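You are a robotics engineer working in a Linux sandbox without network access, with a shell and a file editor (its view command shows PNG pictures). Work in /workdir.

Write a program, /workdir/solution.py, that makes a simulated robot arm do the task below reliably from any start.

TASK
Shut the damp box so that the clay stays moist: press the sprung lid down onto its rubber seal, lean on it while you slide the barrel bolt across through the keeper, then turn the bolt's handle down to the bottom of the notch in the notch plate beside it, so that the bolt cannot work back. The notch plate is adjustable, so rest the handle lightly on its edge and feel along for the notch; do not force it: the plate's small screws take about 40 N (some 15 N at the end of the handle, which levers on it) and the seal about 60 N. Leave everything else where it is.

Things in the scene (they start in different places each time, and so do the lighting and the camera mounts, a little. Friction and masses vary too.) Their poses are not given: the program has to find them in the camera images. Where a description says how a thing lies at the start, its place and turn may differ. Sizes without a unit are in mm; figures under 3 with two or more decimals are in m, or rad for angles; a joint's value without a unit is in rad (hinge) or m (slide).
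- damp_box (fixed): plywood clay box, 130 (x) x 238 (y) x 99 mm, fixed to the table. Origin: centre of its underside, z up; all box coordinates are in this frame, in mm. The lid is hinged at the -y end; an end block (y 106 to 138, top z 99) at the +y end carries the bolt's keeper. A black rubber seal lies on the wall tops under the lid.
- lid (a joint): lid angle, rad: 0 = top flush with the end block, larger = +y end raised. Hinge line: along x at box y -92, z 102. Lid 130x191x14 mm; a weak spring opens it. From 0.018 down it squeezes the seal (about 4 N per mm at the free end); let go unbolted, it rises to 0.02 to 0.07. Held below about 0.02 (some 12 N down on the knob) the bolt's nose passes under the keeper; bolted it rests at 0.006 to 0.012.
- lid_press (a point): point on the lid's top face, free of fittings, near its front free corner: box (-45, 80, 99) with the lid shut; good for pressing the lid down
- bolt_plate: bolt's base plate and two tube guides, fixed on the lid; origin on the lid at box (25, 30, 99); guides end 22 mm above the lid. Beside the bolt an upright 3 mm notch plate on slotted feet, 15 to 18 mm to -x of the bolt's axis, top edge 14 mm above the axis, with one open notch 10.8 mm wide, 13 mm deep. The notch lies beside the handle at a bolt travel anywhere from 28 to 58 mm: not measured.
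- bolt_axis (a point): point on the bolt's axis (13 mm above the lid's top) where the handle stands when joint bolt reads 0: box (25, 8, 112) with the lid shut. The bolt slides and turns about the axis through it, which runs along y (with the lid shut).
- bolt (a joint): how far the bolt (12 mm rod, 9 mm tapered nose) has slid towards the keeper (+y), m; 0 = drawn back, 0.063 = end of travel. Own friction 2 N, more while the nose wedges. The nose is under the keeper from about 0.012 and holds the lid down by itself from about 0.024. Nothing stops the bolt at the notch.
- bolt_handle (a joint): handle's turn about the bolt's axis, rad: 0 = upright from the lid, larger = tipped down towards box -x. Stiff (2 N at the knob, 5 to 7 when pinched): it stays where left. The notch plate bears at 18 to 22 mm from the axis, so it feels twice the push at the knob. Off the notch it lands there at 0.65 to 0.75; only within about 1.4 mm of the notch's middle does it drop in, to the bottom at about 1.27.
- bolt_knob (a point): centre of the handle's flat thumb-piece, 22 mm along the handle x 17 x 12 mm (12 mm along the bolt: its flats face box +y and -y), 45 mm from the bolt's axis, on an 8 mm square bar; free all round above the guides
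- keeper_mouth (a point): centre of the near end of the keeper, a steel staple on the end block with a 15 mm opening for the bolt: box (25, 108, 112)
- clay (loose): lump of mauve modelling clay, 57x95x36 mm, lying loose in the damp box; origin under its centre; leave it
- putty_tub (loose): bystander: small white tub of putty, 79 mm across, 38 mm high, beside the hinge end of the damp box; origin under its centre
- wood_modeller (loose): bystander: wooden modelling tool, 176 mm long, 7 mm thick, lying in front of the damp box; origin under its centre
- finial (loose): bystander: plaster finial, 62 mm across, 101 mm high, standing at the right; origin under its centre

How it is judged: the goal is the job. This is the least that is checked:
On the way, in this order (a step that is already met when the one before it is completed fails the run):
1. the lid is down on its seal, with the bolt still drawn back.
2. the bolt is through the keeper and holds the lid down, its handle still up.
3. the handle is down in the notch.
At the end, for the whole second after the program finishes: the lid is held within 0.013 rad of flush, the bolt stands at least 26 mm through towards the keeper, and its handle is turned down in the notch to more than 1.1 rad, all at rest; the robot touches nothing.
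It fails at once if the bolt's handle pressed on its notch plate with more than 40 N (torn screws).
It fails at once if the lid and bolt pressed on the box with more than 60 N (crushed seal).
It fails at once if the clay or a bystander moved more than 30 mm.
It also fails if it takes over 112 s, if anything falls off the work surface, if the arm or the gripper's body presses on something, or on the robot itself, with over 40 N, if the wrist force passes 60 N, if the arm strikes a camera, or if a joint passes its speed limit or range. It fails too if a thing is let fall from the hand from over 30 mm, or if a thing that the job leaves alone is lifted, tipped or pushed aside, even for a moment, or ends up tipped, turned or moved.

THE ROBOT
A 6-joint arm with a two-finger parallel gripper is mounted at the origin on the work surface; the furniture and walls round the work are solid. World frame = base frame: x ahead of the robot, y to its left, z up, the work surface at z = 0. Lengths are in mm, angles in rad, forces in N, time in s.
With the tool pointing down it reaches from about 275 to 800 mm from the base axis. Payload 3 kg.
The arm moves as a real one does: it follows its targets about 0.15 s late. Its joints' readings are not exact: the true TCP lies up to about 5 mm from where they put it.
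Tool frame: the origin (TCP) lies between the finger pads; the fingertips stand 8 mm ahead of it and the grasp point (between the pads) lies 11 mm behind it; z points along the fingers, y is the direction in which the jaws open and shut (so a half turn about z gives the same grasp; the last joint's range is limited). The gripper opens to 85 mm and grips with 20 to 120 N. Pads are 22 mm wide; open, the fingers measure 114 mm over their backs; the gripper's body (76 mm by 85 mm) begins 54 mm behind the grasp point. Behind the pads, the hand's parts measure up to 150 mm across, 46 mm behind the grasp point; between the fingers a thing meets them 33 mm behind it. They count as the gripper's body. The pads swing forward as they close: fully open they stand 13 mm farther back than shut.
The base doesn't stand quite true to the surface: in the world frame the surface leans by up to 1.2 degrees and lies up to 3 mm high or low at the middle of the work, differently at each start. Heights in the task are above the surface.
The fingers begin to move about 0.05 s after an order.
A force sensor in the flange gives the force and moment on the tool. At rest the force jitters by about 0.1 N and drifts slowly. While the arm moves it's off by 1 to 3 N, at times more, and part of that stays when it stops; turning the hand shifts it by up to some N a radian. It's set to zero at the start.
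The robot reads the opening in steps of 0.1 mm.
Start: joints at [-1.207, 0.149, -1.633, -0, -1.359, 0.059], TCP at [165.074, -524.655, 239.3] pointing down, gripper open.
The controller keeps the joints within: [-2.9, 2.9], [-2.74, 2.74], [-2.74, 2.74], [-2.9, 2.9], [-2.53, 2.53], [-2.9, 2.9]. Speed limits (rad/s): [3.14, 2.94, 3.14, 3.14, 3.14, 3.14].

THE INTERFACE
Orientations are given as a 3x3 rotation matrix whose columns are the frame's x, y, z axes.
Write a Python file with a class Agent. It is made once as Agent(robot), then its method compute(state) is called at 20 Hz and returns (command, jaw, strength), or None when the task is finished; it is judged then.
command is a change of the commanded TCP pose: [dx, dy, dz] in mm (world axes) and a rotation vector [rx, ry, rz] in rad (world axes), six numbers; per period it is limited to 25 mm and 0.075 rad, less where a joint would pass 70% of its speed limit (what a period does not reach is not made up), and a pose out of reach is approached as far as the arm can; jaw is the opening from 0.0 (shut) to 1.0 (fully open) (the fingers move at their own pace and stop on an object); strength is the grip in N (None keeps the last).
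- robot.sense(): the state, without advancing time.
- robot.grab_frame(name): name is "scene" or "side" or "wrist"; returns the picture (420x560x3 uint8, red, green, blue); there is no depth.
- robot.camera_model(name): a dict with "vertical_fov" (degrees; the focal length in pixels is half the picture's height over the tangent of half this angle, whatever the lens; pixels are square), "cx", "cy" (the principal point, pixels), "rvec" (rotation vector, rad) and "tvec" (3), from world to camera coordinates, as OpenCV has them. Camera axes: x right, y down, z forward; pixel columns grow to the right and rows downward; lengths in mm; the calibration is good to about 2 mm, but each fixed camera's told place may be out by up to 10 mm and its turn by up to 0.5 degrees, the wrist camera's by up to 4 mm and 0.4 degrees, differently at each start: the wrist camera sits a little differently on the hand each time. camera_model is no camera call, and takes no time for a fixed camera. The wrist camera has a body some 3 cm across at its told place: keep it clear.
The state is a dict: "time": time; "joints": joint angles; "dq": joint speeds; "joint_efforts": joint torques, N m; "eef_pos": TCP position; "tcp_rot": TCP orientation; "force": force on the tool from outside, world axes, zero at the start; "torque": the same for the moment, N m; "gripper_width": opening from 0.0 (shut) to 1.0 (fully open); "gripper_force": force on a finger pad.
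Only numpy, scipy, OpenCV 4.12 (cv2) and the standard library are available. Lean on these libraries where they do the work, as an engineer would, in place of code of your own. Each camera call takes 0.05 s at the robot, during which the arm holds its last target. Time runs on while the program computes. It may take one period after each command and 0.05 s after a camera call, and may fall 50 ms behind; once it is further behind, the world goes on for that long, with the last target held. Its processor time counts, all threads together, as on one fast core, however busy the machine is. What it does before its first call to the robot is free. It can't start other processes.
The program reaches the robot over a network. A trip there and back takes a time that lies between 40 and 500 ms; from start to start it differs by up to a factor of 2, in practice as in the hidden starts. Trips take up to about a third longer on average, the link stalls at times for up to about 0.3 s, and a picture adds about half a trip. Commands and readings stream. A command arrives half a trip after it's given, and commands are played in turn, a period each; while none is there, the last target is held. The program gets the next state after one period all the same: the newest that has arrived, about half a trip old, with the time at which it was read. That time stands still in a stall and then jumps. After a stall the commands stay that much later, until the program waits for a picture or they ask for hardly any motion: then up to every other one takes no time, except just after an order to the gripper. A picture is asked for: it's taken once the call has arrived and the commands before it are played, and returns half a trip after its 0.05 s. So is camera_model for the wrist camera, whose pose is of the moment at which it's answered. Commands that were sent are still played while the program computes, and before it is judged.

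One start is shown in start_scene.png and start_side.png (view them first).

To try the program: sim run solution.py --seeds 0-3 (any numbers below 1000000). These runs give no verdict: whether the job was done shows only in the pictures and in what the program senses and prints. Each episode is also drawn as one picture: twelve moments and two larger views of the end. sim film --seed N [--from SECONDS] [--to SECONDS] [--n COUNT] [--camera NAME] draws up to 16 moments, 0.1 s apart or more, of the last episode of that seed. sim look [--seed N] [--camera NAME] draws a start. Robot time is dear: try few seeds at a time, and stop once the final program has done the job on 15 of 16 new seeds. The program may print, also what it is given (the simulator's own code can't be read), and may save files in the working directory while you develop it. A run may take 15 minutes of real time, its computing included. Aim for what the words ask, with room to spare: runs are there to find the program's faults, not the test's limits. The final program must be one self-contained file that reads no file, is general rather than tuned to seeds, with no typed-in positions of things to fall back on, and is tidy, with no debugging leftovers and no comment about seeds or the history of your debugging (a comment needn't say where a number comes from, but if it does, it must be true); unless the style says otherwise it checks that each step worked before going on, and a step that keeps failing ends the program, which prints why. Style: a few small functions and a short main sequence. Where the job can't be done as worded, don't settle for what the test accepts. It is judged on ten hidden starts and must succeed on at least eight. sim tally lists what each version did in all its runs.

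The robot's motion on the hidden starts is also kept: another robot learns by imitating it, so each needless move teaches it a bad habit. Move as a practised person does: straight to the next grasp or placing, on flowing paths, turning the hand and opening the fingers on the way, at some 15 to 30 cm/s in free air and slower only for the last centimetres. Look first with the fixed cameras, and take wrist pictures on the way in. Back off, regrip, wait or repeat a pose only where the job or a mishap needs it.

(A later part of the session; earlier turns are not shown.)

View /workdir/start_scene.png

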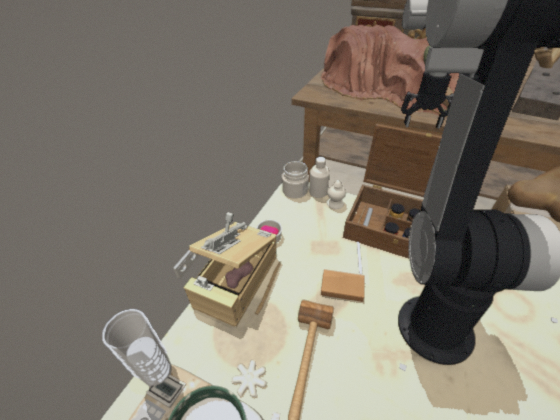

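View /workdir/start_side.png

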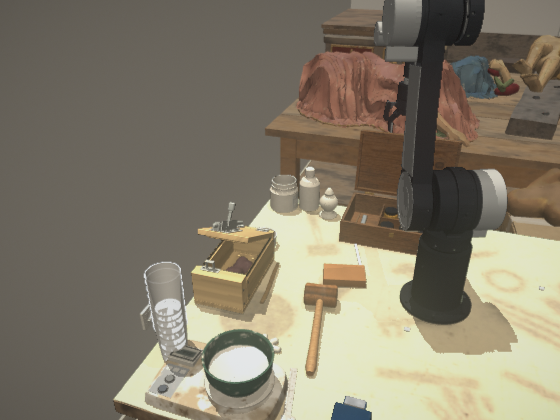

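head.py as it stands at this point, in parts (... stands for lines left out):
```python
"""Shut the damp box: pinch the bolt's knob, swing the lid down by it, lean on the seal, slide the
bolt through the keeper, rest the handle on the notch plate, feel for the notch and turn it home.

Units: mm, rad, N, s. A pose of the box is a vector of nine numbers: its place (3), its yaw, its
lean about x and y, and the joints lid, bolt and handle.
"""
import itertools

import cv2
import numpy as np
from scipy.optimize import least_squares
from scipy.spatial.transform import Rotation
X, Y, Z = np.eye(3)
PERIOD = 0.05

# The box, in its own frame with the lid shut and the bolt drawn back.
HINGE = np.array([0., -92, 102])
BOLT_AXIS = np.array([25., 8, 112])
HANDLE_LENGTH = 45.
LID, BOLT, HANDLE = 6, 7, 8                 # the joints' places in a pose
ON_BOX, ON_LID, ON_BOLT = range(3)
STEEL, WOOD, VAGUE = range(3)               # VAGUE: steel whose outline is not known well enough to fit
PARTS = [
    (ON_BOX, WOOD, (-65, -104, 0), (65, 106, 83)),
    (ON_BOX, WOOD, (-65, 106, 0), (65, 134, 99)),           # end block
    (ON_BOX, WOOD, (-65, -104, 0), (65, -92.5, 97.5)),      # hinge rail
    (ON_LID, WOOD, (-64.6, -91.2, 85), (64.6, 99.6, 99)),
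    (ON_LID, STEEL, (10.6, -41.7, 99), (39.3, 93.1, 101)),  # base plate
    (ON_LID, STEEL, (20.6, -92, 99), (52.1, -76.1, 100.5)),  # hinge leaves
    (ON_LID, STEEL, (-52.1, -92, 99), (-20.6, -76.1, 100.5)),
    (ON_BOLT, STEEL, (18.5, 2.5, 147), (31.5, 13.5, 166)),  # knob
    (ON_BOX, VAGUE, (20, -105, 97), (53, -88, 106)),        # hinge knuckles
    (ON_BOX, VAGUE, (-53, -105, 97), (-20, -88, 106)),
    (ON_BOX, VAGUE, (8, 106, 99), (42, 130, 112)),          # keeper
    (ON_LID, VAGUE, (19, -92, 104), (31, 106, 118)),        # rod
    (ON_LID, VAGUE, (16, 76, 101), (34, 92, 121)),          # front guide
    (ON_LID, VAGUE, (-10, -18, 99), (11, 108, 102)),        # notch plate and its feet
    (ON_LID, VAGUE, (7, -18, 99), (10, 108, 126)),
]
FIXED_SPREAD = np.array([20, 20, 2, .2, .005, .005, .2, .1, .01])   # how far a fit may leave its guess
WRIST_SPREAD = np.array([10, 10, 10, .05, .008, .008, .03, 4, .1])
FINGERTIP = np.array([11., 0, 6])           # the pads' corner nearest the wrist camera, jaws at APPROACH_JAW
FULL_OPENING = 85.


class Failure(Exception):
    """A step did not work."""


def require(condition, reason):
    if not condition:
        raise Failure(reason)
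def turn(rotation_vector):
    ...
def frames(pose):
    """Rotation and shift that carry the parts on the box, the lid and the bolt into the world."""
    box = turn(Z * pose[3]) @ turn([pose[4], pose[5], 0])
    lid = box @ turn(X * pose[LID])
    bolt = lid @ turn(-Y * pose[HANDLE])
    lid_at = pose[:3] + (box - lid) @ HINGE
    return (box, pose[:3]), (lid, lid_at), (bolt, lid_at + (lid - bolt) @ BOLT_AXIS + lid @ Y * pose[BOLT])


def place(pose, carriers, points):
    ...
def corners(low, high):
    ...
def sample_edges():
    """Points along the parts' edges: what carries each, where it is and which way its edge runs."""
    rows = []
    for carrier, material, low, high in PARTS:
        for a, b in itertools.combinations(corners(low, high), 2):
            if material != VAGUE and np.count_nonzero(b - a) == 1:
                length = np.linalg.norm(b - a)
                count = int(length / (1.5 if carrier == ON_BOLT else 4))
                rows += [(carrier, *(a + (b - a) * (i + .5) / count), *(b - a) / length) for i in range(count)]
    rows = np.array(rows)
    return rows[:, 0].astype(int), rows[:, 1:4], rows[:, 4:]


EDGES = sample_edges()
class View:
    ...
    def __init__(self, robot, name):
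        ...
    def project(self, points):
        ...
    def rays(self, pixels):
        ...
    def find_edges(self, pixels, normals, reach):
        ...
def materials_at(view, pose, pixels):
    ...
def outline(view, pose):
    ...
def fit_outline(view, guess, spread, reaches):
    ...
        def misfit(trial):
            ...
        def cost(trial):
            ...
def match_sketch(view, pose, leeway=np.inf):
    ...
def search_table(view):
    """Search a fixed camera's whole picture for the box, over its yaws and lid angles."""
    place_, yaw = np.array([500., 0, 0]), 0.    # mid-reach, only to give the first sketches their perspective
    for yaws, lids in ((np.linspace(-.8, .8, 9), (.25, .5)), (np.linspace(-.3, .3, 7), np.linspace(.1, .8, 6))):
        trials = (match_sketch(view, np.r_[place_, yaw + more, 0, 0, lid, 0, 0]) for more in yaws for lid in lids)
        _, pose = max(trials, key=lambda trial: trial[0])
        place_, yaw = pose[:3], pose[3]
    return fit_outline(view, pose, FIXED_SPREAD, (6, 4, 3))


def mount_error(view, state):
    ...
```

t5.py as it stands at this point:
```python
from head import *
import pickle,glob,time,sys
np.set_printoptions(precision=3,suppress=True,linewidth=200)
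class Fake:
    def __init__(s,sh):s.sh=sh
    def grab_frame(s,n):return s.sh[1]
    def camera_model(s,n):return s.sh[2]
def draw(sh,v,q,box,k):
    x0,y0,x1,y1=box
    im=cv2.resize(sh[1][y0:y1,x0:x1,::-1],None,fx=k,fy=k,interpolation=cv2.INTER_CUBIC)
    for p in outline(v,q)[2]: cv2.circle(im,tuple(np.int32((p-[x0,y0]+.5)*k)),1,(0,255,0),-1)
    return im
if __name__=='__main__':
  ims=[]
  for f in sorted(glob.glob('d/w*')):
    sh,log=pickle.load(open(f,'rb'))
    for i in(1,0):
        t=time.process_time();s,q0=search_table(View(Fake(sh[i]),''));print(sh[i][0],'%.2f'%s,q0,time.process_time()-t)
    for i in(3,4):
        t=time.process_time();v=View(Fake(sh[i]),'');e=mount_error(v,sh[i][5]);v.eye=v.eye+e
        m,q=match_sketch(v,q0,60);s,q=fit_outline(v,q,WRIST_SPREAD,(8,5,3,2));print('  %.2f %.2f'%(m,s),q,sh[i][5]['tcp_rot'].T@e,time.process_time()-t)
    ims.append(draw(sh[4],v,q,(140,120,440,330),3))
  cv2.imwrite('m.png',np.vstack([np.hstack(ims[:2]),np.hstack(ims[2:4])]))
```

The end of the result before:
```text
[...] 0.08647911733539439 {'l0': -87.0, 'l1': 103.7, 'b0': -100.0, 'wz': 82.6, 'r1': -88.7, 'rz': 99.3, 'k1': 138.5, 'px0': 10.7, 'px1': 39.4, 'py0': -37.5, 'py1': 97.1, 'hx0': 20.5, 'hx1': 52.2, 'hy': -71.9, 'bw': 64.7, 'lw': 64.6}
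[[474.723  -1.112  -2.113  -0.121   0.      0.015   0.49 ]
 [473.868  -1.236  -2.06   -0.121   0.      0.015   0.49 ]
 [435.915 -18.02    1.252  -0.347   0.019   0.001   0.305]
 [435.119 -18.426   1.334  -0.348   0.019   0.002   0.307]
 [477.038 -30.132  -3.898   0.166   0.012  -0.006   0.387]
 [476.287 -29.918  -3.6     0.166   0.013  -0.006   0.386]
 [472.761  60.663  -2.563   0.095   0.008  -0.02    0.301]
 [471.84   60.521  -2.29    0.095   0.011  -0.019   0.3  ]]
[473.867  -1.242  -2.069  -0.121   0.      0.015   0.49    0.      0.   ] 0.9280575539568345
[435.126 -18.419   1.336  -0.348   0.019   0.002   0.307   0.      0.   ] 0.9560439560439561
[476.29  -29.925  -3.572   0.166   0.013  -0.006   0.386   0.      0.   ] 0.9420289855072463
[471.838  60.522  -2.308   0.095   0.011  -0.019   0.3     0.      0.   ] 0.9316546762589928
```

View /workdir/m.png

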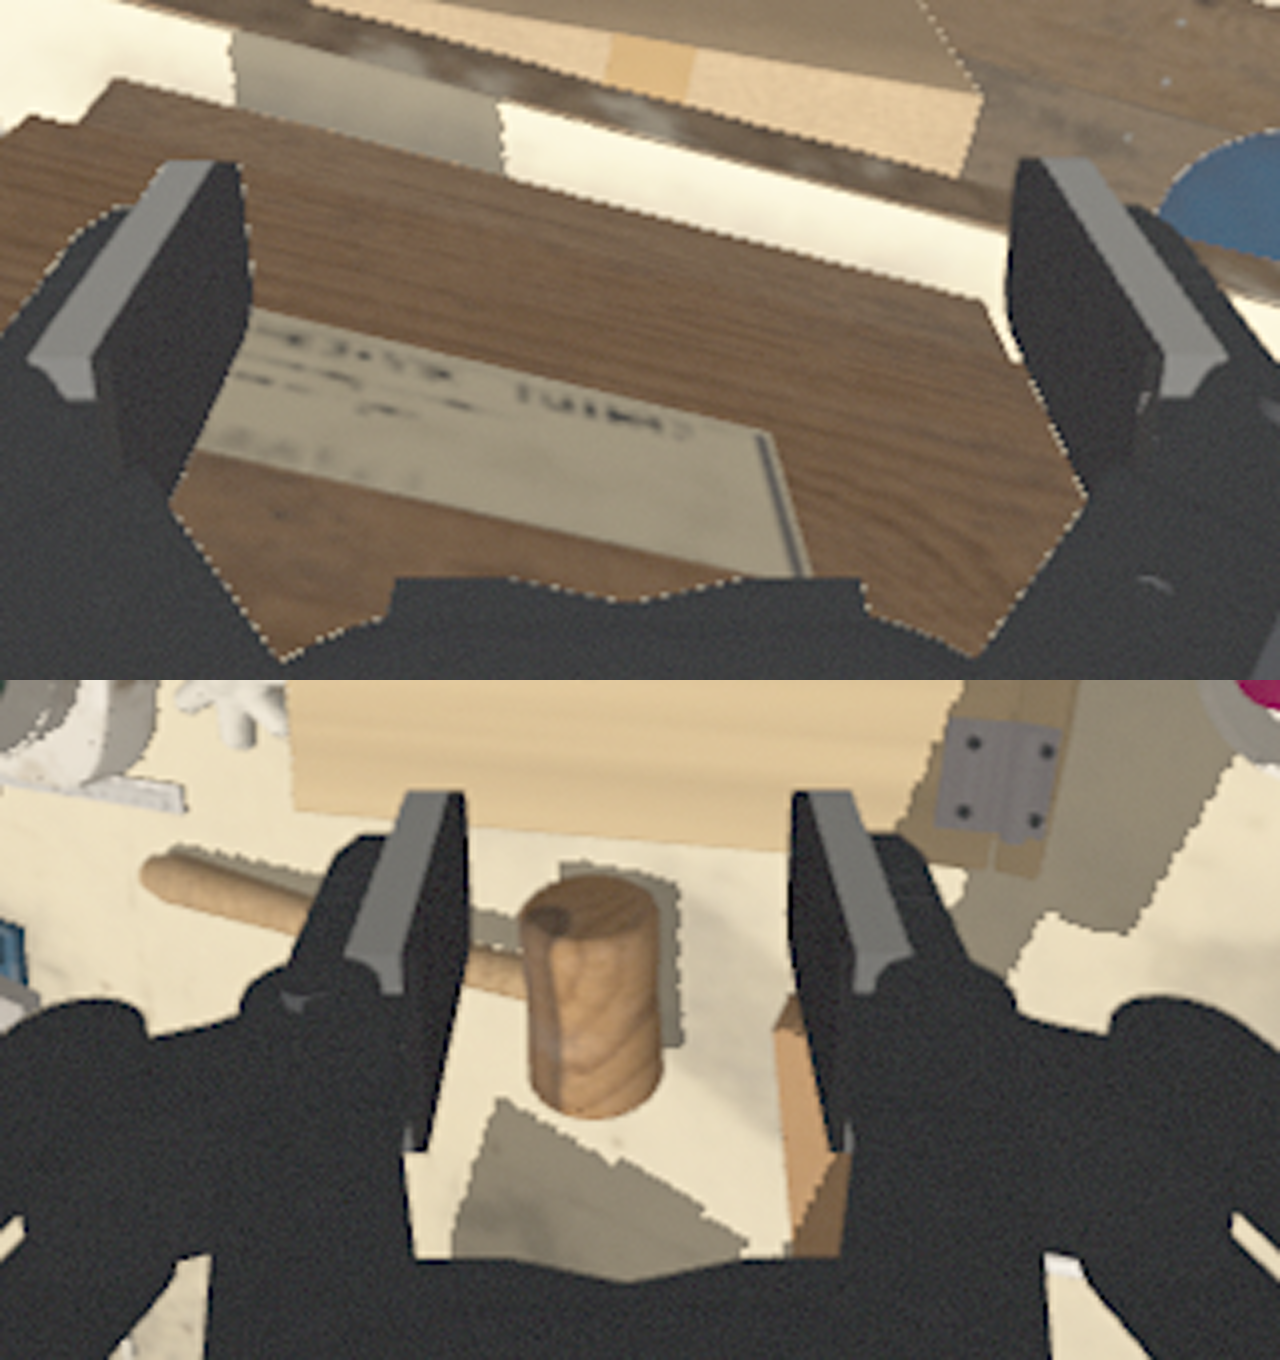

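```bash
cd /workdir; python3 - <<'E'
s=open('head.py').read()
a=s.index("ON_BOX, ON_LID, ON_BOLT");b=s.index("class Failure")
s=s[:a]+'''ON_BOX, ON_LID = range(2)
STEEL, WOOD, VAGUE = range(3)               # VAGUE: steel whose outline is not known well enough to fit
PARTS = [
    (ON_BOX, WOOD, (-64.7, -100, 0), (64.7, 106, 82.6)),
    (ON_BOX, WOOD, (-64.7, 106, 0), (64.7, 138.4, 99)),         # end block
    (ON_BOX, WOOD, (-64.7, -100, 0), (64.7, -88.7, 99)),        # hinge rail
    (ON_LID, WOOD, (-64.6, -87, 85), (64.6, 103.7, 99)),
    (ON_LID, STEEL, (10.7, -37.5, 99), (39.4, 97.1, 101)),      # base plate
    (ON_LID, STEEL, (20.5, -92, 99), (52.2, -71.9, 100.5)),     # hinge leaves
    (ON_LID, STEEL, (-52.2, -92, 99), (-20.5, -71.9, 100.5)),
    (ON_BOX, VAGUE, (20, -101, 97), (53, -85, 106)),            # hinge knuckles
    (ON_BOX, VAGUE, (-53, -101, 97), (-20, -85, 106)),
    (ON_BOX, VAGUE, (8, 108, 99), (42, 134, 112)),              # keeper
    (ON_LID, VAGUE, (19, -88, 104), (31, 108, 118)),            # rod
    (ON_LID, VAGUE, (16, 80, 101), (34, 96, 121)),              # front guide
    (ON_LID, VAGUE, (-10, -14, 99), (11, 112, 102)),            # notch plate and its feet
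    (ON_LID, VAGUE, (7, -14, 99), (10, 112, 126)),
]
FIXED_SPREAD = np.array([20, 20, 1, .2, .005, .005, .2])        # how far a fit may leave its guess
WRIST_SPREAD = np.array([10, 10, 10, .05, .008, .008, .03])
FINGERTIP = np.array([9., 0, 4.7])          # the pads' corner nearest the wrist camera, jaws at APPROACH_JAW
FULL_OPENING = 85.


'''+s[b:]
s=s.replace('''A pose of the box is a vector of nine numbers: its place (3), its yaw, its
lean about x and y, and the joints lid, bolt and handle.''','''A pose of the box is a vector of seven numbers: its place (3), its yaw, its
lean about x and y, and the lid's angle.''')
s=s.replace("LID, BOLT, HANDLE = 6, 7, 8                 # the joints' places in a pose\n","")
s=s.replace('''on the box, the lid and the bolt into''','''on the box and on the lid into''')
s=s.replace('''    lid = box @ turn(X * pose[LID])
    bolt = lid @ turn(-Y * pose[HANDLE])
    lid_at = pose[:3] + (box - lid) @ HINGE
    return (box, pose[:3]), (lid, lid_at), (bolt, lid_at + (lid - bolt) @ BOLT_AXIS + lid @ Y * pose[BOLT])''','''    lid = box @ turn(X * pose[6])
    return (box, pose[:3]), (lid, pose[:3] + (box - lid) @ HINGE)''')
s=s.replace("int(length / (1.5 if carrier == ON_BOLT else 4))","int(length / 4)").replace("0, 0, lid, 0, 0]","0, 0, lid]")
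s+='''

def find_knob(view, pose):
    """Bolt travel and handle angle at which the knob's end stands out best against the lid."""
    end = [(-7.3, y, 54.5) for y in (-3, -1.5, 0, 1.5, 3)]
    sides = [(x, y, 53) for x in (-5, -3.5, -2) for y in (-5.6, 5.6)]
    rim = np.array(end + sides)
    outward = np.array([-X] * len(end) + [np.sign(y) * Y for _, y, _ in sides])
    rotation, shift = frames(pose)[ON_LID]
    travels, angles = np.arange(-3, 14, .25), np.arange(-.15, .6, .01)

    def warmth(points):
        tipped = points @ turn(np.outer(angles, Y))
        world = (BOLT_AXIS + tipped + travels[:, None, None, None] * Y) @ rotation.T + shift
        pixels = np.float32(view.project(world)).reshape(-1, len(points), 2)
        return cv2.remap(view.warmth, pixels, None, cv2.INTER_LINEAR).mean(1).reshape(len(travels), -1)

    contrast = warmth(rim + outward) - warmth(rim - outward)
    i, j = np.unravel_index(contrast.argmax(), contrast.shape)
    return contrast[i, j], travels[i], angles[j]
'''
open('head.py','w').write(s)
s=open('t5.py').read()
s=s.replace("    ims.append","    print('   knob',find_knob(v,q))\n    ims.append")
open('t5.py','w').write(s)
E
OMP_NUM_THREADS=1 python3 t5.py
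cat > exp1.py <<'E'
exec(open('/workdir/head.py').read())
import pickle,time
def ease(t): return t*t*(3-2*t)
class Agent:
    def __init__(s, robot): s.r=robot; s.g=None; s.log=[]; s.shots=[]; s.tag=''; s.j=np.zeros(3); s.bias=np.zeros(3); s.B=np.eye(3)
    def grab_frame(s,n): s._i=s.r.grab_frame(n); return s._i
    def camera_model(s,n): m=s.r.camera_model(n); s.shots.append((n,s._i,m,None,None,s.r.sense())); return m
    def compute(s, st):
        s.st=st
        if s.g is None: s.p=st['eef_pos'].copy(); s.R=st['tcp_rot'].copy(); s.g=s.main()
        s.F=(st['force']-s.bias)@s.B
        c=next(s.g,None)
        if c is None or (s.tag and np.linalg.norm(s.F)>32):
            pickle.dump((s.shots,s.log,s.q,s.bias),open(f'/workdir/d/e_{time.time():.2f}.pkl','wb')); return None
        return c
    def step(s,p,R):
        c=np.r_[p-s.p,Rotation.from_matrix(R@s.R.T).as_rotvec()]; s.p,s.R=p,R
        s.log.append((s.tag,s.st,p,R,s.j.copy(),s.F))
        return c,s.jaw,s.grip
    def move(s,p,R,T,a=0,b=0):
        p0,R0=s.p,s.R; w=Rotation.from_matrix(R@R0.T).as_rotvec(); n=int(T*20)
        for i in range(1,n+1):
            u=ease(i/n);v=1-u
            yield s.step(v**3*p0+3*v*v*u*(p0+a)+3*v*u*u*(p+b)+u**3*p,turn(w*u)@R0)
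    def at(s,j,up=0):
        L,t=frames(np.r_[s.q[:6],j[0]])[1]
        return L@(BOLT_AXIS+Y*j[1]+turn(-Y*j[2])@Z*(45+s.dr)+Z*(up-3))+t, L@np.diag([1,-1,-1.])
    def go(s): return s.step(*s.at(s.j))
    def ramp(s,k,v,T):
        a=s.j[k];n=int(T*20)
        for i in range(1,n+1): s.j[k]=a+(v-a)*ease(i/n); yield s.go()
    def wait(s,n):
        for i in range(n): yield s.step(s.p,s.R)
    def main(s):
        s.jaw=.45;s.grip=40;s.dr=0
        f,s.q=search_table(View(s,'scene'));print(f,s.q)
        p,R=s.at([s.q[6],3,.15],55)
        yield from s.move(p,R,3.2,170*Z,-R@Z*90)
        yield from s.wait(4)
        v=View(s,'wrist');st=s.r.sense();e=mount_error(v,st);v.eye+=e
        m,q=match_sketch(v,s.q,60);f,s.q=fit_outline(v,q,WRIST_SPREAD,(8,5,3,2));c,b,h=find_knob(v,s.q);print(f,s.q,st['tcp_rot'].T@e,c,b,h,s.p-st['eef_pos'])
        s.p,s.R=st['eef_pos'].copy(),st['tcp_rot'].copy();s.bias=st['force'].copy();s.B=frames(s.q)[0][0]
        s.j=np.array([s.q[6],b,h]);s.tag='down'
        p,R=s.at(s.j);yield from s.move(p,R,.9,0,-R@Z*20)
        s.tag='grip';s.jaw=0;yield from s.wait(18)
        View(s,'wrist')
        s.tag='swing';yield from s.ramp(0,.06,1.5)
        s.tag='press'
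        while s.F[2]<14 and s.j[0]>-.06: s.j[0]-=.001;yield s.go()
        s.tag='w';yield from s.wait(12)
        s.tag='slide';yield from s.ramp(1,28,2.)
        s.tag='w';yield from s.wait(8)
        s.tag='relax';s.grip=20
        while s.F[2]>5 and s.j[0]<.06: s.j[0]+=.0007;yield s.go()
        s.tag='w';yield from s.wait(10)
        s.tag='turn';yield from s.ramp(2,.5,1.2)
        s.tag='land'
        T=lambda:s.F[0]*np.cos(s.j[2])+s.F[2]*np.sin(s.j[2])
        while T()<8 and s.j[2]<.9: s.j[2]+=.003;yield s.go()
        s.tag='w';yield from s.wait(12)
        s.tag='feel'
        while s.j[1]<60 and s.F[1]>-14: s.j[1]+=.15;yield s.go()
        s.tag='w';yield from s.wait(12)
        View(s,'wrist')
E
cat > show.py <<'E'
from head import *
import pickle,glob,sys
np.set_printoptions(precision=2,suppress=True,linewidth=200,floatmode='fixed',sign=' ')
sh,log,q,bias=pickle.load(open(sorted(glob.glob('d/e_*'))[int(sys.argv[1])],'rb'));B=frames(q)[0][0]
for tag,st,p,R,j,F in log[::int(sys.argv[2])]:
    if tag: print('%-6s%5.2f a%.3f s%5.1f h%.3f'%(tag,st['time'],*j),'pos',(st['eef_pos']-q[:3])@B,'err',(p-st['eef_pos'])@B,'F',F,'T%5.1f R%5.1f'%(F[0]*np.cos(j[2])+F[2]*np.sin(j[2]),-F[0]*np.sin(j[2])+F[2]*np.cos(j[2])),'w%.1f g%.0f'%(st['gripper_width']*85,st['gripper_force']))
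E
sim run exp1.py --seeds 0; python3 show.py -1 3
```

```text
side 0.81 [476.175 -13.065  -1.153  -0.122   0.002   0.004   0.457] 0.30933764799999997
scene 0.84 [483.607  -6.318  -3.223  -0.113   0.004  -0.004   0.472] 0.33239690200000005
  0.75 0.96 [477.039  -2.053  -4.039  -0.121   0.001   0.014   0.489] [2.316 1.486 1.506] 0.10937627500000002
  0.59 0.92 [476.14   -2.135  -4.004  -0.122   0.001   0.015   0.489] [2.298 1.472 1.554] 0.1263919549999999
   knob (np.float32(0.5105793), np.float64(2.75), np.float64(0.15000000000000027))
side 0.82 [434.476 -13.721  -2.145  -0.337   0.018  -0.002   0.282] 0.30005893699999997
scene 0.93 [434.14  -30.149  -2.138  -0.363   0.005   0.      0.31 ] 0.3015821460000001
  0.80 0.97 [439.529 -15.949  -0.187  -0.348   0.02    0.      0.306] [ 2.576 -2.45   2.599] 0.11779730499999985
  0.66 0.95 [438.871 -16.464   0.171  -0.348   0.019   0.001   0.306] [ 2.724 -2.445  2.365] 0.12191119199999978
   knob (np.float32(0.49682277), np.float64(1.5), np.float64(0.21000000000000033))
side 0.93 [492.351 -22.158  -2.791   0.173   0.008  -0.009   0.365] 0.20572622099999993
scene 0.87 [477.394 -22.882  -3.662   0.174   0.01   -0.014   0.367] 0.18731397799999971
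  0.80 0.95 [480.107 -27.437  -4.089   0.166   0.012  -0.007   0.385] [ 3.399 -1.869  1.153] 0.0690314940000003
  0.63 0.94 [479.239 -27.224  -4.004   0.165   0.014  -0.007   0.385] [ 3.277 -1.847  1.313] 0.06755856400000004
   knob (np.float32(0.50311756), np.float64(4.0), np.float64(0.28000000000000036))
side 0.94 [479.643  46.179  -1.248   0.085   0.006  -0.011   0.291] 0.19488820499999981
scene 0.95 [479.282  57.429  -4.298   0.1     0.009  -0.021   0.288] 0.22364040699999999
  0.73 0.95 [472.544  63.117  -4.804   0.095   0.009  -0.021   0.3  ] [ 0.108 -1.348  3.161] 0.06676470300000004
  0.59 0.93 [471.802  62.892  -4.361   0.094   0.011  -0.02    0.299] [ 0.294 -1.332  2.854] 0.06916496900000002
   knob (np.float32(0.47784162), np.float64(7.0), np.float64(0.10000000000000023))
seed 0: ran (31.19 s, 0.22 s of it while the program computed)
  peaks (forces smoothed over 0.04 s; joint_speed as a share of its limit): {'wrist_N': 26.54, 'joint_speed': 0.23}
  printed:
    0.9263565891472868 [ 4.34139674e+02 -3.01489531e+01 -2.13755284e+00 -3.62956670e-01
      4.65487787e-03  4.61040907e-05  3.09573196e-01]
    0.9403508771929825 [ 4.39055303e+02 -1.64307707e+01  4.37713553e-02 -3.46475608e-01
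      1.97662682e-02  1.76325575e-04  3.06670034e-01] [ 2.66337941 -2.42151088  2.41487362] 0.5289229 1.75 0.21000000000000033 [-0.07441178  0.25336802 -0.58990564]
seed 0 drawn, picture: /workdir/pics/film_7_0.png
1 run
down   4.67 a0.307 s  1.8 h0.210 pos [ 17.97 -37.88 233.85] err [ 0.01  0.05 -0.08] F [ 0.25 -0.28 -0.26] T  0.2 R -0.3 w38.3 g0
down   4.82 a0.307 s  1.8 h0.210 pos [ 17.97 -37.89 233.86] err [-0.21  2.03 -3.22] F [ 0.14  0.12 -0.11] T  0.1 R -0.1 w38.3 g0
down   4.97 a0.307 s  1.8 h0.210 pos [ 17.97 -37.89 233.84] err [ -0.88   8.51 -13.94] F [ 0.20 -0.08 -0.29] T  0.1 R -0.3 w38.3 g0
down   5.11 a0.307 s  1.8 h0.210 pos [ 17.95 -37.89 233.68] err [ -1.71  17.58 -30.04] F [-0.14 -0.31  0.22] T -0.1 R  0.2 w38.3 g0
down   5.28 a0.307 s  1.8 h0.210 pos [ 17.87 -35.03 229.39] err [ -2.15  21.68 -40.23] F [ 0.48 -1.09  0.24] T  0.5 R  0.1 w38.3 g0
down   5.42 a0.307 s  1.8 h0.210 pos [ 17.24 -28.94 218.98] err [ -1.62  18.37 -37.12] F [-0.18  0.06 -0.86] T -0.4 R -0.8 w38.3 g0
grip   5.58 a0.307 s  1.8 h0.210 pos [ 16.15 -20.22 203.05] err [ -0.53   9.83 -21.71] F [-0.10 -0.19  0.34] T -0.0 R  0.4 w38.3 g0
grip   5.69 a0.307 s  1.8 h0.210 pos [ 15.52 -15.25 193.02] err [  0.10   4.85 -11.67] F [ 0.47 -0.20  0.79] T  0.6 R  0.7 w38.3 g0
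grip   5.88 a0.307 s  1.8 h0.210 pos [ 15.40 -11.01 183.07] err [ 0.22  0.62 -1.72] F [ 0.69 -0.36  0.14] T  0.7 R -0.0 w36.9 g0
grip   6.03 a0.307 s  1.8 h0.210 pos [ 15.55 -10.42 181.49] err [ 0.07  0.02 -0.14] F [ 0.38 -0.01  0.17] T  0.4 R  0.1 w15.0 g0
grip   6.17 a0.307 s  1.8 h0.210 pos [ 15.62 -10.44 181.52] err [ 0.00  0.05 -0.17] F [-1.10 -2.67  4.01] T -0.2 R  4.2 w11.1 g44
grip   6.28 a0.307 s  1.8 h0.210 pos [ 15.62 -10.45 181.52] err [ 0.00  0.05 -0.17] F [-1.05 -2.64  4.13] T -0.2 R  4.3 w11.1 g44
swing  7.12 a0.304 s  1.8 h0.210 pos [ 15.67 -10.44 181.27] err [-0.05  0.29 -0.18] F [-1.96 -0.91  6.76] T -0.5 R  7.0 w11.1 g44
swing  7.27 a0.288 s  1.8 h0.210 pos [ 15.64 -10.45 181.25] err [-0.02  1.49 -1.40] F [-2.42 -0.67  6.70] T -1.0 R  7.1 w11.1 g44
swing  7.41 a0.263 s  1.8 h0.210 pos [ 15.66 -10.44 181.27] err [-0.04  3.40 -3.52] F [-2.22 -0.78  6.95] T -0.7 R  7.3 w11.1 g44
swing  7.57 a0.231 s  1.8 h0.210 pos [ 15.66  -8.86 181.21] err [-0.04  4.19 -6.22] F [-2.03 -4.56  5.51] T -0.8 R  5.8 w11.1 g44
swing  7.72 a0.196 s  1.8 h0.210 pos [ 15.69  -7.03 180.60] err [-0.07  4.92 -8.78] F [-2.79 -4.05  5.55] T -1.6 R  6.0 w11.1 g44
swing  7.85 a0.159 s  1.8 h0.210 pos [ 15.64  -5.49 178.71] err [ -0.02   5.89 -10.25] F [-1.48 -3.72  7.22] T  0.1 R  7.4 w11.1 g44
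swing  8.02 a0.124 s  1.8 h0.210 pos [ 15.61  -3.00 175.71] err [  0.00   5.66 -10.51] F [-1.62 -4.64  7.31] T -0.1 R  7.5 w11.1 g45
swing  8.15 a0.094 s  1.8 h0.210 pos [ 15.58  -0.88 173.02] err [  0.04   5.39 -10.68] F [-1.53 -4.56  7.21] T  0.0 R  7.4 w11.1 g45
swing  8.32 a0.072 s  1.8 h0.210 pos [  15.49    1.74  169.36] err [ 0.13  4.08 -9.17] F [-0.21 -3.75  8.31] T  1.5 R  8.2 w11.1 g45
swing  8.45 a0.061 s  1.8 h0.210 pos [  15.34    3.77  166.15] err [ 0.28  2.69 -7.05] F [ 0.65 -2.95  9.33] T  2.6 R  9.0 w11.1 g45
press  8.61 a0.058 s  1.8 h0.210 pos [  15.07    5.87  162.51] err [ 0.55  0.75 -3.68] F [ 3.33 -2.33  9.31] T  5.2 R  8.4 w11.1 g45
press  8.77 a0.055 s  1.8 h0.210 pos [  14.84    7.40  159.59] err [ 0.78 -0.61 -1.07] F [ 5.64 -0.18 10.41] T  7.7 R  9.0 w11.1 g45
press  8.89 a0.052 s  1.8 h0.210 pos [  14.70    8.12  158.15] err [ 0.92 -1.16  0.08] F [ 5.72 -0.19 11.08] T  7.9 R  9.6 w11.1 g45
press  9.06 a0.049 s  1.8 h0.210 pos [  14.66    8.48  157.45] err [ 0.96 -1.35  0.48] F [  5.95   0.11  11.08] T  8.1 R  9.6 w11.1 g45
press  9.22 a0.046 s  1.8 h0.210 pos [  14.62    8.65  157.05] err [ 1.00 -1.35  0.59] F [  6.45   0.13  11.36] T  8.7 R  9.8 w11.1 g45
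press  9.37 a0.043 s  1.8 h0.210 pos [  14.59    8.82  156.69] err [ 1.03 -1.36  0.65] F [  7.09   0.94  11.43] T  9.3 R  9.7 w11.1 g45
press  9.45 a0.040 s  1.8 h0.210 pos [  14.56    8.90  156.47] err [ 1.06 -1.27  0.57] F [  6.90   1.08  11.62] T  9.2 R  9.9 w11.1 g45
press  9.67 a0.037 s  1.8 h0.210 pos [  14.50    9.13  155.93] err [ 1.12 -1.33  0.81] F [  7.12   0.64  11.91] T  9.4 R 10.2 w11.1 g45
press  9.81 a0.034 s  1.8 h0.210 pos [  14.48    9.23  155.59] err [ 1.14 -1.27  0.86] F [  7.61   0.75  11.98] T  9.9 R 10.1 w11.1 g45
press  9.90 a0.031 s  1.8 h0.210 pos [  14.46    9.32  155.36] err [ 1.16 -1.20  0.78] F [  7.53   1.24  11.94] T  9.9 R 10.1 w11.1 g45
press 10.12 a0.028 s  1.8 h0.210 pos [  14.23    9.55  154.73] err [ 1.39 -1.27  1.11] F [  7.28   1.25  11.78] T  9.6 R 10.0 w11.1 g46
press 10.25 a0.025 s  1.8 h0.210 pos [  14.16    9.64  154.41] err [ 1.46 -1.20  1.13] F [  6.92   1.17  12.92] T  9.5 R 11.2 w11.1 g46
w     10.40 a0.024 s  1.8 h0.210 pos [  14.10    9.73  154.13] err [ 1.52 -1.23  1.30] F [  7.24   1.39  15.18] T 10.2 R 13.3 w11.1 g46
w     10.57 a0.024 s  1.8 h0.210 pos [  14.17    9.90  153.94] err [ 1.45 -1.40  1.49] F [ 4.16 -0.19 16.36] T  7.5 R 15.1 w11.1 g46
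w     10.72 a0.024 s  1.8 h0.210 pos [  14.20   10.03  153.74] err [ 1.42 -1.53  1.70] F [ 3.04 -0.40 18.69] T  6.9 R 17.6 w11.1 g46
w     10.87 a0.024 s  1.8 h0.210 pos [  14.22   10.08  153.64] err [ 1.40 -1.58  1.80] F [ 2.55 -0.65 19.09] T  6.5 R 18.1 w11.1 g47
slide 11.02 a0.024 s  1.9 h0.210 pos [  14.25   10.08  153.66] err [ 1.37 -1.39  1.78] F [ 2.49 -0.69 18.98] T  6.4 R 18.0 w11.1 g47
slide 11.13 a0.024 s  2.9 h0.210 pos [  14.23   10.10  153.65] err [ 1.39 -0.47  1.81] F [ 2.77 -0.96 18.91] T  6.6 R 17.9 w11.1 g47
slide 11.32 a0.024 s  4.5 h0.210 pos [  14.23   10.09  153.65] err [ 1.39  1.13  1.86] F [ 2.28 -0.95 18.94] T  6.2 R 18.0 w11.1 g47
slide 11.43 a0.024 s  6.6 h0.210 pos [  14.22   10.12  153.61] err [ 1.40  3.24  1.95] F [ 3.06 -1.57 19.29] T  7.0 R 18.2 w11.1 g47
slide 11.61 a0.024 s  9.1 h0.210 pos [  14.23   10.78  153.56] err [ 1.39  5.11  2.06] F [ 2.38 -2.76 17.84] T  6.0 R 16.9 w11.1 g46
slide 11.75 a0.024 s 11.9 h0.210 pos [  14.21   12.13  153.56] err [ 1.41  6.56  2.12] F [ 3.33 -3.08 17.87] T  7.0 R 16.8 w11.1 g46
slide 11.91 a0.024 s 14.9 h0.210 pos [  14.20   14.17  153.58] err [ 1.42  7.45  2.17] F [ 4.06 -2.75 17.00] T  7.5 R 15.8 w11.1 g46
slide 12.06 a0.024 s 17.8 h0.210 pos [  14.18   16.61  153.60] err [ 1.44  7.93  2.22] F [ 4.64 -2.38 15.30] T  7.7 R 14.0 w11.1 g46
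slide 12.22 a0.024 s 20.6 h0.210 pos [  14.14   19.48  153.62] err [ 1.47  7.86  2.27] F [ 5.20 -2.78 14.62] T  8.1 R 13.2 w11.1 g46
slide 12.37 a0.024 s 23.1 h0.210 pos [  14.14   22.37  153.66] err [ 1.48  7.51  2.29] F [ 6.20 -2.39 13.47] T  8.9 R 11.9 w11.1 g46
slide 12.48 a0.024 s 25.3 h0.210 pos [  14.10   24.63  153.66] err [ 1.52  7.38  2.34] F [ 6.77 -2.38 13.15] T  9.4 R 11.4 w11.1 g46
slide 12.66 a0.024 s 26.9 h0.210 pos [  14.10   27.45  153.61] err [ 1.52  6.16  2.43] F [ 7.16 -3.77 12.62] T  9.6 R 10.8 w11.1 g46
slide 12.79 a0.024 s 27.8 h0.210 pos [  14.08   29.59  153.57] err [ 1.54  4.95  2.49] F [ 7.60 -4.02 10.86] T  9.7 R  9.0 w11.1 g46
w     12.96 a0.024 s 28.0 h0.210 pos [  14.04   31.89  153.52] err [ 1.58  2.85  2.55] F [ 8.58 -4.93 10.69] T 10.6 R  8.7 w11.1 g46
w     13.12 a0.024 s 28.0 h0.210 pos [  14.02   33.57  153.52] err [ 1.60  1.17  2.55] F [ 8.55 -4.91  9.94] T 10.4 R  7.9 w11.1 g46
w     13.25 a0.024 s 28.0 h0.210 pos [  14.01   34.44  153.50] err [ 1.61  0.30  2.57] F [ 8.71 -5.10  9.75] T 10.5 R  7.7 w11.1 g46
relax 13.38 a0.025 s 28.0 h0.210 pos [  14.00   34.77  153.50] err [ 1.62 -0.11  2.75] F [ 8.88 -5.12  9.46] T 10.7 R  7.4 w11.1 g46
relax 13.56 a0.027 s 28.0 h0.210 pos [  14.02   34.84  153.52] err [ 1.60 -0.29  2.99] F [ 8.57 -5.52  9.72] T 10.4 R  7.7 w11.1 g46
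relax 13.72 a0.030 s 28.0 h0.210 pos [  14.03   34.84  153.53] err [ 1.59 -0.41  3.24] F [ 8.43 -5.33  9.54] T 10.2 R  7.6 w11.1 g46
relax 13.82 a0.032 s 28.0 h0.210 pos [  14.00   34.85  153.51] err [ 1.62 -0.53  3.54] F [ 8.88 -5.23  9.56] T 10.7 R  7.5 w11.1 g46
relax 14.00 a0.034 s 28.0 h0.210 pos [  14.01   34.85  153.52] err [ 1.61 -0.64  3.79] F [ 8.74 -5.15  9.50] T 10.5 R  7.5 w11.1 g46
relax 14.16 a0.036 s 28.0 h0.210 pos [  13.93   34.84  153.47] err [ 1.68 -0.75  4.11] F [ 6.39 -4.33  8.27] T  8.0 R  6.8 w11.1 g45
relax 14.32 a0.038 s 28.0 h0.210 pos [  13.94   34.84  153.47] err [ 1.68 -0.87  4.37] F [ 5.71 -4.53  8.30] T  7.3 R  6.9 w11.1 g45
relax 14.43 a0.040 s 28.0 h0.210 pos [  13.86   34.94  153.44] err [ 1.76 -1.08  4.66] F [ 5.64 -5.66  7.75] T  7.1 R  6.4 w11.1 g46
relax 14.56 a0.042 s 28.0 h0.210 pos [  13.66   35.44  153.39] err [ 1.96 -1.70  4.98] F [ 7.49 -5.66  9.43] T  9.3 R  7.7 w11.1 g46
relax 14.75 a0.044 s 28.0 h0.210 pos [  13.45   36.03  153.36] err [ 2.17 -2.41  5.27] F [ 8.94 -5.54  9.84] T 10.8 R  7.8 w11.1 g46
relax 14.91 a0.046 s 28.0 h0.210 pos [  13.38   36.12  153.28] err [ 2.24 -2.63  5.61] F [ 9.20 -3.91 11.15] T 11.3 R  9.0 w11.1 g46
relax 15.05 a0.048 s 28.0 h0.210 pos [  13.18   36.19  153.16] err [ 2.44 -2.81  6.00] F [ 5.75 -4.20 11.89] T  8.1 R 10.4 w11.1 g47
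relax 15.22 a0.051 s 28.0 h0.210 pos [  13.17   36.13  153.11] err [ 2.45 -2.87  6.31] F [ 5.60 -3.23 13.35] T  8.3 R 11.9 w11.1 g47
relax 15.36 a0.053 s 28.0 h0.210 pos [  13.16   36.08  153.08] err [ 2.46 -2.95  6.61] F [ 5.66 -2.91 14.92] T  8.6 R 13.4 w11.1 g48
w     15.49 a0.054 s 28.0 h0.210 pos [  13.14   36.11  153.28] err [ 2.48 -3.05  6.58] F [ 6.30 -2.83  4.82] T  7.2 R  3.4 w11.1 g47
w     15.66 a0.054 s 28.0 h0.210 pos [  13.15   36.07  153.38] err [ 2.47 -3.02  6.48] F [ 7.06 -2.22  0.82] T  7.1 R -0.7 w11.1 g47
w     15.82 a0.054 s 28.0 h0.210 pos [  13.15   36.03  153.49] err [ 2.47 -2.98  6.36] F [ 7.13 -1.89 -2.84] T  6.4 R -4.3 w11.1 g47
w     15.97 a0.054 s 28.0 h0.210 pos [  13.15   36.03  153.55] err [ 2.47 -2.97  6.31] F [ 7.35 -1.28 -5.45] T  6.1 R -6.9 w11.1 g47
turn  16.10 a0.054 s 28.0 h0.222 pos [  13.15   36.03  153.56] err [ 1.93 -2.97  6.18] F [ 7.66 -1.09 -5.08] T  6.4 R -6.6 w11.1 g47
turn  16.27 a0.054 s 28.0 h0.255 pos [  13.14   36.01  153.54] err [ 0.49 -2.93  5.84] F [ 7.43 -1.71 -5.24] T  5.9 R -6.9 w11.1 g47
turn  16.38 a0.054 s 28.0 h0.302 pos [  13.14   36.04  153.57] err [-1.51 -2.92  5.24] F [ 7.24 -1.45 -5.90] T  5.2 R -7.8 w11.1 g47
turn  16.54 a0.054 s 28.0 h0.355 pos [  13.15   36.05  153.71] err [-3.79 -2.90  4.33] F [  7.63  -1.76 -12.12] T  2.9 R-14.0 w11.1 g47
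turn  16.72 a0.054 s 28.0 h0.408 pos [  12.97   35.99  153.77] err [-5.83 -2.79  3.38] F [ 11.91   0.78 -14.94] T  5.0 R-18.4 w11.1 g46
turn  16.86 a0.054 s 28.0 h0.455 pos [  12.45   35.78  153.65] err [-7.21 -2.53  2.63] F [ 15.93   3.85 -16.02] T  7.3 R-21.4 w11.1 g46
turn  16.98 a0.054 s 28.0 h0.488 pos [  11.41   35.72  153.46] err [-7.49 -2.43  2.15] F [12.19  5.49 -9.28] T  6.4 R-13.9 w11.1 g46
turn  17.16 a0.054 s 28.0 h0.500 pos [   8.99   35.37  153.09] err [-5.56 -2.07  2.26] F [12.20 11.67 -7.42] T  7.1 R-12.4 w11.1 g45
w     17.32 a0.054 s 28.0 h0.500 pos [   7.76   35.08  152.72] err [-4.33 -1.78  2.62] F [14.21  9.37 -5.51] T  9.8 R-11.6 w11.1 g46
w     17.47 a0.054 s 28.0 h0.500 pos [   6.10   35.08  152.25] err [-2.68 -1.78  3.09] F [13.76  8.53 -3.98] T 10.2 R-10.1 w11.1 g46
w     17.62 a0.054 s 28.0 h0.500 pos [   5.65   35.11  152.07] err [-2.22 -1.81  3.28] F [ 9.32  8.29 -0.74] T  7.8 R -5.1 w11.1 g46
w     17.77 a0.054 s 28.0 h0.500 pos [   5.50   35.13  152.04] err [-2.08 -1.83  3.31] F [10.33  7.61 -1.65] T  8.3 R -6.4 w11.1 g46
feel  17.92 a0.054 s 28.4 h0.500 pos [   5.52   35.11  152.05] err [-2.09 -1.37  3.32] F [10.40  7.78 -1.41] T  8.4 R -6.2 w11.1 g46
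feel  18.02 a0.054 s 28.9 h0.500 pos [   5.51   35.11  152.04] err [-2.09 -0.91  3.36] F [10.18  7.73 -1.85] T  8.0 R -6.5 w11.1 g46
feel  18.22 a0.054 s 29.3 h0.500 pos [   5.51   35.11  152.04] err [-2.08 -0.46  3.38] F [10.67  7.79 -1.51] T  8.6 R -6.4 w11.1 g46
feel  18.36 a0.054 s 29.8 h0.500 pos [   5.50   35.15  152.04] err [-2.07 -0.05  3.40] F [10.82  7.28 -1.31] T  8.9 R -6.3 w11.1 g46
feel  18.52 a0.054 s 30.2 h0.500 pos [   5.34   35.46  152.01] err [-1.91  0.09  3.45] F [11.60  1.63 -2.07] T  9.2 R -7.4 w11.1 g47
feel  18.67 a0.054 s 30.7 h0.500 pos [   5.28   35.60  152.01] err [-1.86  0.40  3.48] F [11.74 -0.47 -2.61] T  9.0 R -7.9 w11.1 g47
feel  18.81 a0.054 s 31.1 h0.500 pos [   5.21   35.73  151.99] err [-1.78  0.71  3.53] F [12.49 -2.02 -2.59] T  9.7 R -8.3 w11.1 g47
feel  18.96 a0.054 s 31.6 h0.500 pos [   5.12   35.88  151.99] err [-1.70  1.01  3.55] F [12.92 -4.57 -3.12] T  9.8 R -8.9 w11.1 g48
feel  19.08 a0.054 s 32.0 h0.500 pos [   5.07   36.03  151.98] err [-1.65  1.31  3.59] F [13.20 -6.39 -3.65] T  9.8 R -9.5 w11.1 g48
feel  19.25 a0.054 s 32.5 h0.500 pos [   4.98   36.20  151.97] err [-1.56  1.59  3.62] F [13.81 -8.64 -3.97] T 10.2 R-10.1 w11.1 g48
feel  19.40 a0.054 s 32.9 h0.500 pos [   4.91   36.46  151.97] err [-1.49  1.79  3.64] F [14.75 -9.76 -5.41] T 10.4 R-11.8 w11.1 g48
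feel  19.57 a0.054 s 33.4 h0.500 pos [   4.75   36.83  151.96] err [-1.32  1.86  3.68] F [14.20 -9.25 -4.89] T 10.1 R-11.1 w11.1 g49
feel  19.71 a0.054 s 33.8 h0.500 pos [   4.41   37.37  151.89] err [-0.98  1.77  3.77] F [ 9.03 -8.19 -4.56] T  5.7 R -8.3 w11.1 g49
feel  19.87 a0.054 s 34.3 h0.500 pos [   4.27   37.77  151.89] err [-0.84  1.82  3.79] F [11.10 -9.41 -6.29] T  6.7 R-10.8 w11.1 g48
feel  19.98 a0.054 s 34.7 h0.500 pos [   4.19   38.03  151.88] err [-0.76  2.01  3.83] F [11.85 -8.99 -7.53] T  6.8 R-12.3 w11.1 g48
feel  20.13 a0.054 s 35.2 h0.500 pos [   4.05   38.37  151.86] err [-0.63  2.11  3.88] F [13.23 -8.50 -8.79] T  7.4 R-14.1 w11.1 g48
feel  20.32 a0.054 s 35.6 h0.500 pos [   3.94   38.77  151.86] err [-0.51  2.17  3.90] F [ 14.77  -9.28 -10.09] T  8.1 R-15.9 w11.1 g48
feel  20.44 a0.054 s 36.1 h0.500 pos [   3.81   39.05  151.83] err [-0.38  2.34  3.95] F [ 15.74  -9.19 -11.27] T  8.4 R-17.4 w11.1 g48
feel  20.60 a0.054 s 36.5 h0.500 pos [   3.70   39.40  151.84] err [-0.27  2.44  3.97] F [ 17.28  -9.42 -12.51] T  9.2 R-19.3 w11.1 g48
feel  20.77 a0.054 s 37.0 h0.500 pos [   3.57   39.72  151.83] err [-0.15  2.56  4.01] F [ 17.93 -10.99 -13.63] T  9.2 R-20.6 w11.1 g48
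feel  20.91 a0.054 s 37.4 h0.500 pos [   3.46   40.04  151.81] err [-0.03  2.69  4.05] F [ 19.15  -9.97 -15.11] T  9.6 R-22.4 w11.1 g48
feel  21.07 a0.054 s 37.9 h0.500 pos [   3.24   40.37  151.82] err [ 0.19  2.82  4.06] F [ 16.39 -11.13 -13.24] T  8.0 R-19.5 w11.1 g48
feel  21.22 a0.054 s 38.3 h0.500 pos [   2.90   41.02  151.75] err [ 0.52  2.62  4.16] F [ 12.06 -10.25 -11.75] T  4.9 R-16.1 w11.1 g48
feel  21.33 a0.054 s 38.8 h0.500 pos [   2.79   41.31  151.74] err [ 0.63  2.77  4.19] F [ 13.03 -10.65 -13.34] T  5.0 R-18.0 w11.1 g48
feel  21.52 a0.054 s 39.2 h0.500 pos [   2.66   41.73  151.75] err [ 0.76  2.80  4.20] F [ 14.21 -10.48 -15.02] T  5.3 R-20.0 w11.1 g48
feel  21.66 a0.054 s 39.7 h0.500 pos [   2.53   42.02  151.72] err [ 0.90  2.96  4.25] F [ 15.30 -11.13 -16.90] T  5.3 R-22.2 w11.1 g48
feel  21.82 a0.054 s 40.1 h0.500 pos [   2.41   42.34  151.70] err [ 1.01  3.09  4.30] F [ 16.74 -11.91 -17.86] T  6.1 R-23.7 w11.1 g48
feel  21.96 a0.054 s 40.6 h0.500 pos [   2.26   42.67  151.56] err [ 1.17  3.21  4.46] F [ 16.45  -9.91 -14.16] T  7.6 R-20.3 w11.1 g48
feel  22.11 a0.054 s 41.0 h0.500 pos [   2.06   43.12  151.39] err [ 1.37  3.21  4.66] F [ 16.11  -9.95 -10.15] T  9.3 R-16.6 w11.1 g48
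feel  22.15 a0.054 s 41.5 h0.500 pos [   1.85   43.27  151.32] err [ 1.58  3.51  4.75] F [ 9.71 -9.68 -8.70] T  4.3 R-12.3 w11.1 g48
feel  22.39 a0.054 s 41.9 h0.500 pos [   1.53   44.02  151.14] err [ 1.90  3.21  4.96] F [11.38 -9.76 -6.59] T  6.8 R-11.2 w11.1 g48
feel  22.54 a0.054 s 42.4 h0.500 pos [   1.42   44.26  151.07] err [ 2.01  3.42  5.05] F [12.21 -9.69 -6.05] T  7.8 R-11.2 w11.1 g48
feel  22.70 a0.054 s 42.8 h0.500 pos [   1.33   44.54  151.02] err [ 2.09  3.59  5.13] F [11.90 -9.26 -5.98] T  7.6 R-11.0 w11.1 g48
feel  22.87 a0.054 s 43.3 h0.500 pos [   1.37   45.08  151.07] err [ 2.06  3.49  5.10] F [11.35 -8.89 -7.21] T  6.5 R-11.8 w11.1 g48
feel  23.02 a0.054 s 43.7 h0.500 pos [   1.35   45.52  151.06] err [ 2.07  3.50  5.14] F [11.11 -9.63 -7.15] T  6.3 R-11.6 w11.1 g48
feel  23.16 a0.054 s 44.2 h0.500 pos [   1.34   45.93  151.07] err [ 2.08  3.54  5.15] F [11.12 -9.83 -7.51] T  6.2 R-11.9 w11.1 g48
feel  23.25 a0.054 s 44.6 h0.500 pos [   1.36   46.19  151.08] err [ 2.07  3.73  5.17] F [11.59 -9.79 -7.85] T  6.4 R-12.4 w11.1 g48
feel  23.47 a0.054 s 45.1 h0.500 pos [   1.30   46.84  151.07] err [ 2.12  3.54  5.20] F [ 10.52 -10.11  -7.26] T  5.7 R-11.4 w11.1 g48
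feel  23.62 a0.054 s 45.5 h0.500 pos [   1.28   47.29  151.08] err [ 2.14  3.53  5.21] F [ 11.15 -10.13  -8.10] T  5.9 R-12.5 w11.1 g47
feel  23.76 a0.054 s 46.0 h0.500 pos [   1.28   47.73  151.10] err [ 2.15  3.54  5.22] F [11.62 -9.55 -8.23] T  6.3 R-12.8 w11.1 g48
feel  23.86 a0.054 s 46.4 h0.500 pos [   1.27   48.02  151.09] err [ 2.15  3.71  5.25] F [11.67 -9.63 -8.54] T  6.1 R-13.1 w11.1 g48
feel  24.06 a0.054 s 46.9 h0.500 pos [   1.28   48.60  151.11] err [ 2.15  3.57  5.25] F [11.92 -9.85 -9.25] T  6.0 R-13.8 w11.1 g47
feel  24.06 a0.054 s 47.3 h0.500 pos [   1.28   48.60  151.11] err [ 2.15  4.02  5.28] F [11.92 -9.85 -9.25] T  6.0 R-13.8 w11.1 g47
feel  24.35 a0.054 s 47.8 h0.500 pos [   1.26   49.44  151.11] err [ 2.17  3.63  5.30] F [ 12.69 -10.86  -9.42] T  6.6 R-14.4 w11.1 g47
feel  24.50 a0.054 s 48.2 h0.500 pos [   1.26   49.81  151.11] err [ 2.17  3.71  5.33] F [ 12.73 -11.24  -9.59] T  6.6 R-14.5 w11.1 g47
feel  24.67 a0.054 s 48.7 h0.500 pos [   1.24   50.24  151.12] err [ 2.18  3.73  5.34] F [ 12.56 -11.03  -9.86] T  6.3 R-14.7 w11.1 g47
feel  24.82 a0.054 s 49.1 h0.500 pos [   1.23   50.66  151.12] err [ 2.19  3.75  5.36] F [ 12.56 -11.34 -10.03] T  6.2 R-14.8 w11.1 g47
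feel  24.97 a0.054 s 49.6 h0.500 pos [   1.24   51.10  151.13] err [ 2.18  3.77  5.38] F [ 12.84 -11.15  -9.88] T  6.5 R-14.8 w11.1 g47
feel  25.09 a0.054 s 50.0 h0.500 pos [   1.23   51.46  151.13] err [ 2.20  3.86  5.41] F [ 13.31 -10.62 -10.97] T  6.4 R-16.0 w11.1 g47
feel  25.27 a0.054 s 50.5 h0.500 pos [   1.23   51.96  151.14] err [ 2.20  3.80  5.42] F [ 13.66 -11.79 -10.93] T  6.7 R-16.1 w11.1 g47
feel  25.42 a0.054 s 50.9 h0.500 pos [   1.20   52.39  151.14] err [ 2.22  3.83  5.45] F [ 13.88 -11.32 -10.89] T  7.0 R-16.2 w11.1 g47
feel  25.53 a0.054 s 51.4 h0.500 pos [   1.22   52.75  151.16] err [ 2.20  3.91  5.45] F [ 13.83 -10.48 -11.10] T  6.8 R-16.4 w11.1 g47
feel  25.71 a0.054 s 51.8 h0.500 pos [   1.21   53.25  151.16] err [ 2.22  3.86  5.47] F [ 13.89 -11.39 -11.61] T  6.6 R-16.8 w11.1 g47
feel  25.78 a0.054 s 52.3 h0.500 pos [   1.21   53.47  151.18] err [ 2.22  4.09  5.48] F [ 14.47 -10.67 -11.47] T  7.2 R-17.0 w11.1 g47
feel  25.98 a0.054 s 52.7 h0.500 pos [   1.19   54.06  151.16] err [ 2.24  3.95  5.52] F [ 14.54 -10.22 -11.47] T  7.3 R-17.0 w11.1 g47
feel  26.13 a0.054 s 53.2 h0.500 pos [   1.19   54.48  151.17] err [ 2.24  3.98  5.54] F [ 14.72 -11.30 -12.16] T  7.1 R-17.7 w11.1 g47
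feel  26.31 a0.054 s 53.6 h0.500 pos [   1.19   54.99  151.17] err [ 2.24  3.93  5.56] F [ 15.34 -10.74 -12.68] T  7.4 R-18.5 w11.1 g47
feel  26.45 a0.054 s 54.1 h0.500 pos [   1.17   55.38  151.17] err [ 2.26  3.98  5.58] F [ 15.25 -12.12 -12.67] T  7.3 R-18.4 w11.1 g47
feel  26.61 a0.054 s 54.5 h0.500 pos [   1.17   55.85  151.19] err [ 2.26  3.96  5.59] F [ 15.70 -12.07 -12.78] T  7.7 R-18.7 w11.1 g47
feel  26.76 a0.054 s 55.0 h0.500 pos [   1.16   56.30  151.20] err [ 2.27  3.96  5.61] F [ 15.81 -11.83 -13.71] T  7.3 R-19.6 w11.1 g47
feel  26.88 a0.054 s 55.4 h0.500 pos [   1.17   56.66  151.21] err [ 2.25  4.05  5.62] F [ 15.65 -11.58 -13.41] T  7.3 R-19.3 w11.1 g47
feel  26.92 a0.054 s 55.9 h0.500 pos [   1.15   56.74  151.19] err [ 2.27  4.42  5.67] F [ 15.93 -12.14 -13.50] T  7.5 R-19.5 w11.1 g47
feel  27.21 a0.054 s 56.3 h0.500 pos [   1.13   57.59  151.20] err [ 2.29  4.02  5.67] F [ 16.02 -11.81 -14.23] T  7.2 R-20.2 w11.1 g47
feel  27.37 a0.054 s 56.8 h0.500 pos [   1.14   58.04  151.20] err [ 2.28  4.02  5.70] F [ 16.82 -10.99 -14.55] T  7.8 R-20.8 w11.1 g47
feel  27.52 a0.054 s 57.2 h0.500 pos [   1.12   58.49  151.21] err [ 2.31  4.02  5.72] F [ 16.90 -11.82 -14.24] T  8.0 R-20.6 w11.1 g47
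feel  27.62 a0.054 s 57.7 h0.500 pos [   1.13   58.79  151.21] err [ 2.30  4.17  5.74] F [ 16.79 -10.78 -14.55] T  7.8 R-20.8 w11.1 g47
feel  27.81 a0.054 s 58.1 h0.500 pos [   1.12   59.37  151.22] err [ 2.31  4.04  5.76] F [ 17.37 -10.81 -14.63] T  8.2 R-21.2 w11.1 g47
feel  27.96 a0.054 s 58.6 h0.500 pos [   1.11   59.81  151.25] err [ 2.31  4.04  5.75] F [ 17.07 -11.63 -15.57] T  7.5 R-21.9 w11.1 g47
feel  28.08 a0.054 s 59.0 h0.500 pos [   1.10   60.18  151.26] err [ 2.33  4.12  5.76] F [ 17.64 -11.80 -15.16] T  8.2 R-21.8 w11.1 g47
feel  28.26 a0.054 s 59.5 h0.500 pos [   1.11   60.71  151.28] err [ 2.32  4.04  5.76] F [ 16.89 -10.54 -15.93] T  7.2 R-22.1 w11.1 g47
feel  28.41 a0.054 s 59.9 h0.500 pos [   1.11   61.16  151.31] err [ 2.31  4.05  5.76] F [ 17.53 -11.66 -15.27] T  8.1 R-21.8 w11.1 g47
w     28.42 a0.054 s 60.1 h0.500 pos [   1.11   61.19  151.30] err [ 2.32  4.16  5.78] F [ 16.97 -11.66 -14.99] T  7.7 R-21.3 w11.1 g47
w     28.69 a0.054 s 60.1 h0.500 pos [   1.11   62.03  151.34] err [ 2.32  3.33  5.74] F [ 17.65 -11.25 -15.33] T  8.1 R-21.9 w11.1 g47
w     28.87 a0.054 s 60.1 h0.500 pos [   1.10   62.64  151.38] err [ 2.32  2.72  5.70] F [ 17.57  -9.82 -15.66] T  7.9 R-22.2 w11.1 g47
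w     29.01 a0.054 s 60.1 h0.500 pos [   1.10   63.13  151.41] err [ 2.32  2.22  5.67] F [ 17.78  -9.91 -15.54] T  8.1 R-22.2 w11.1 g47
```

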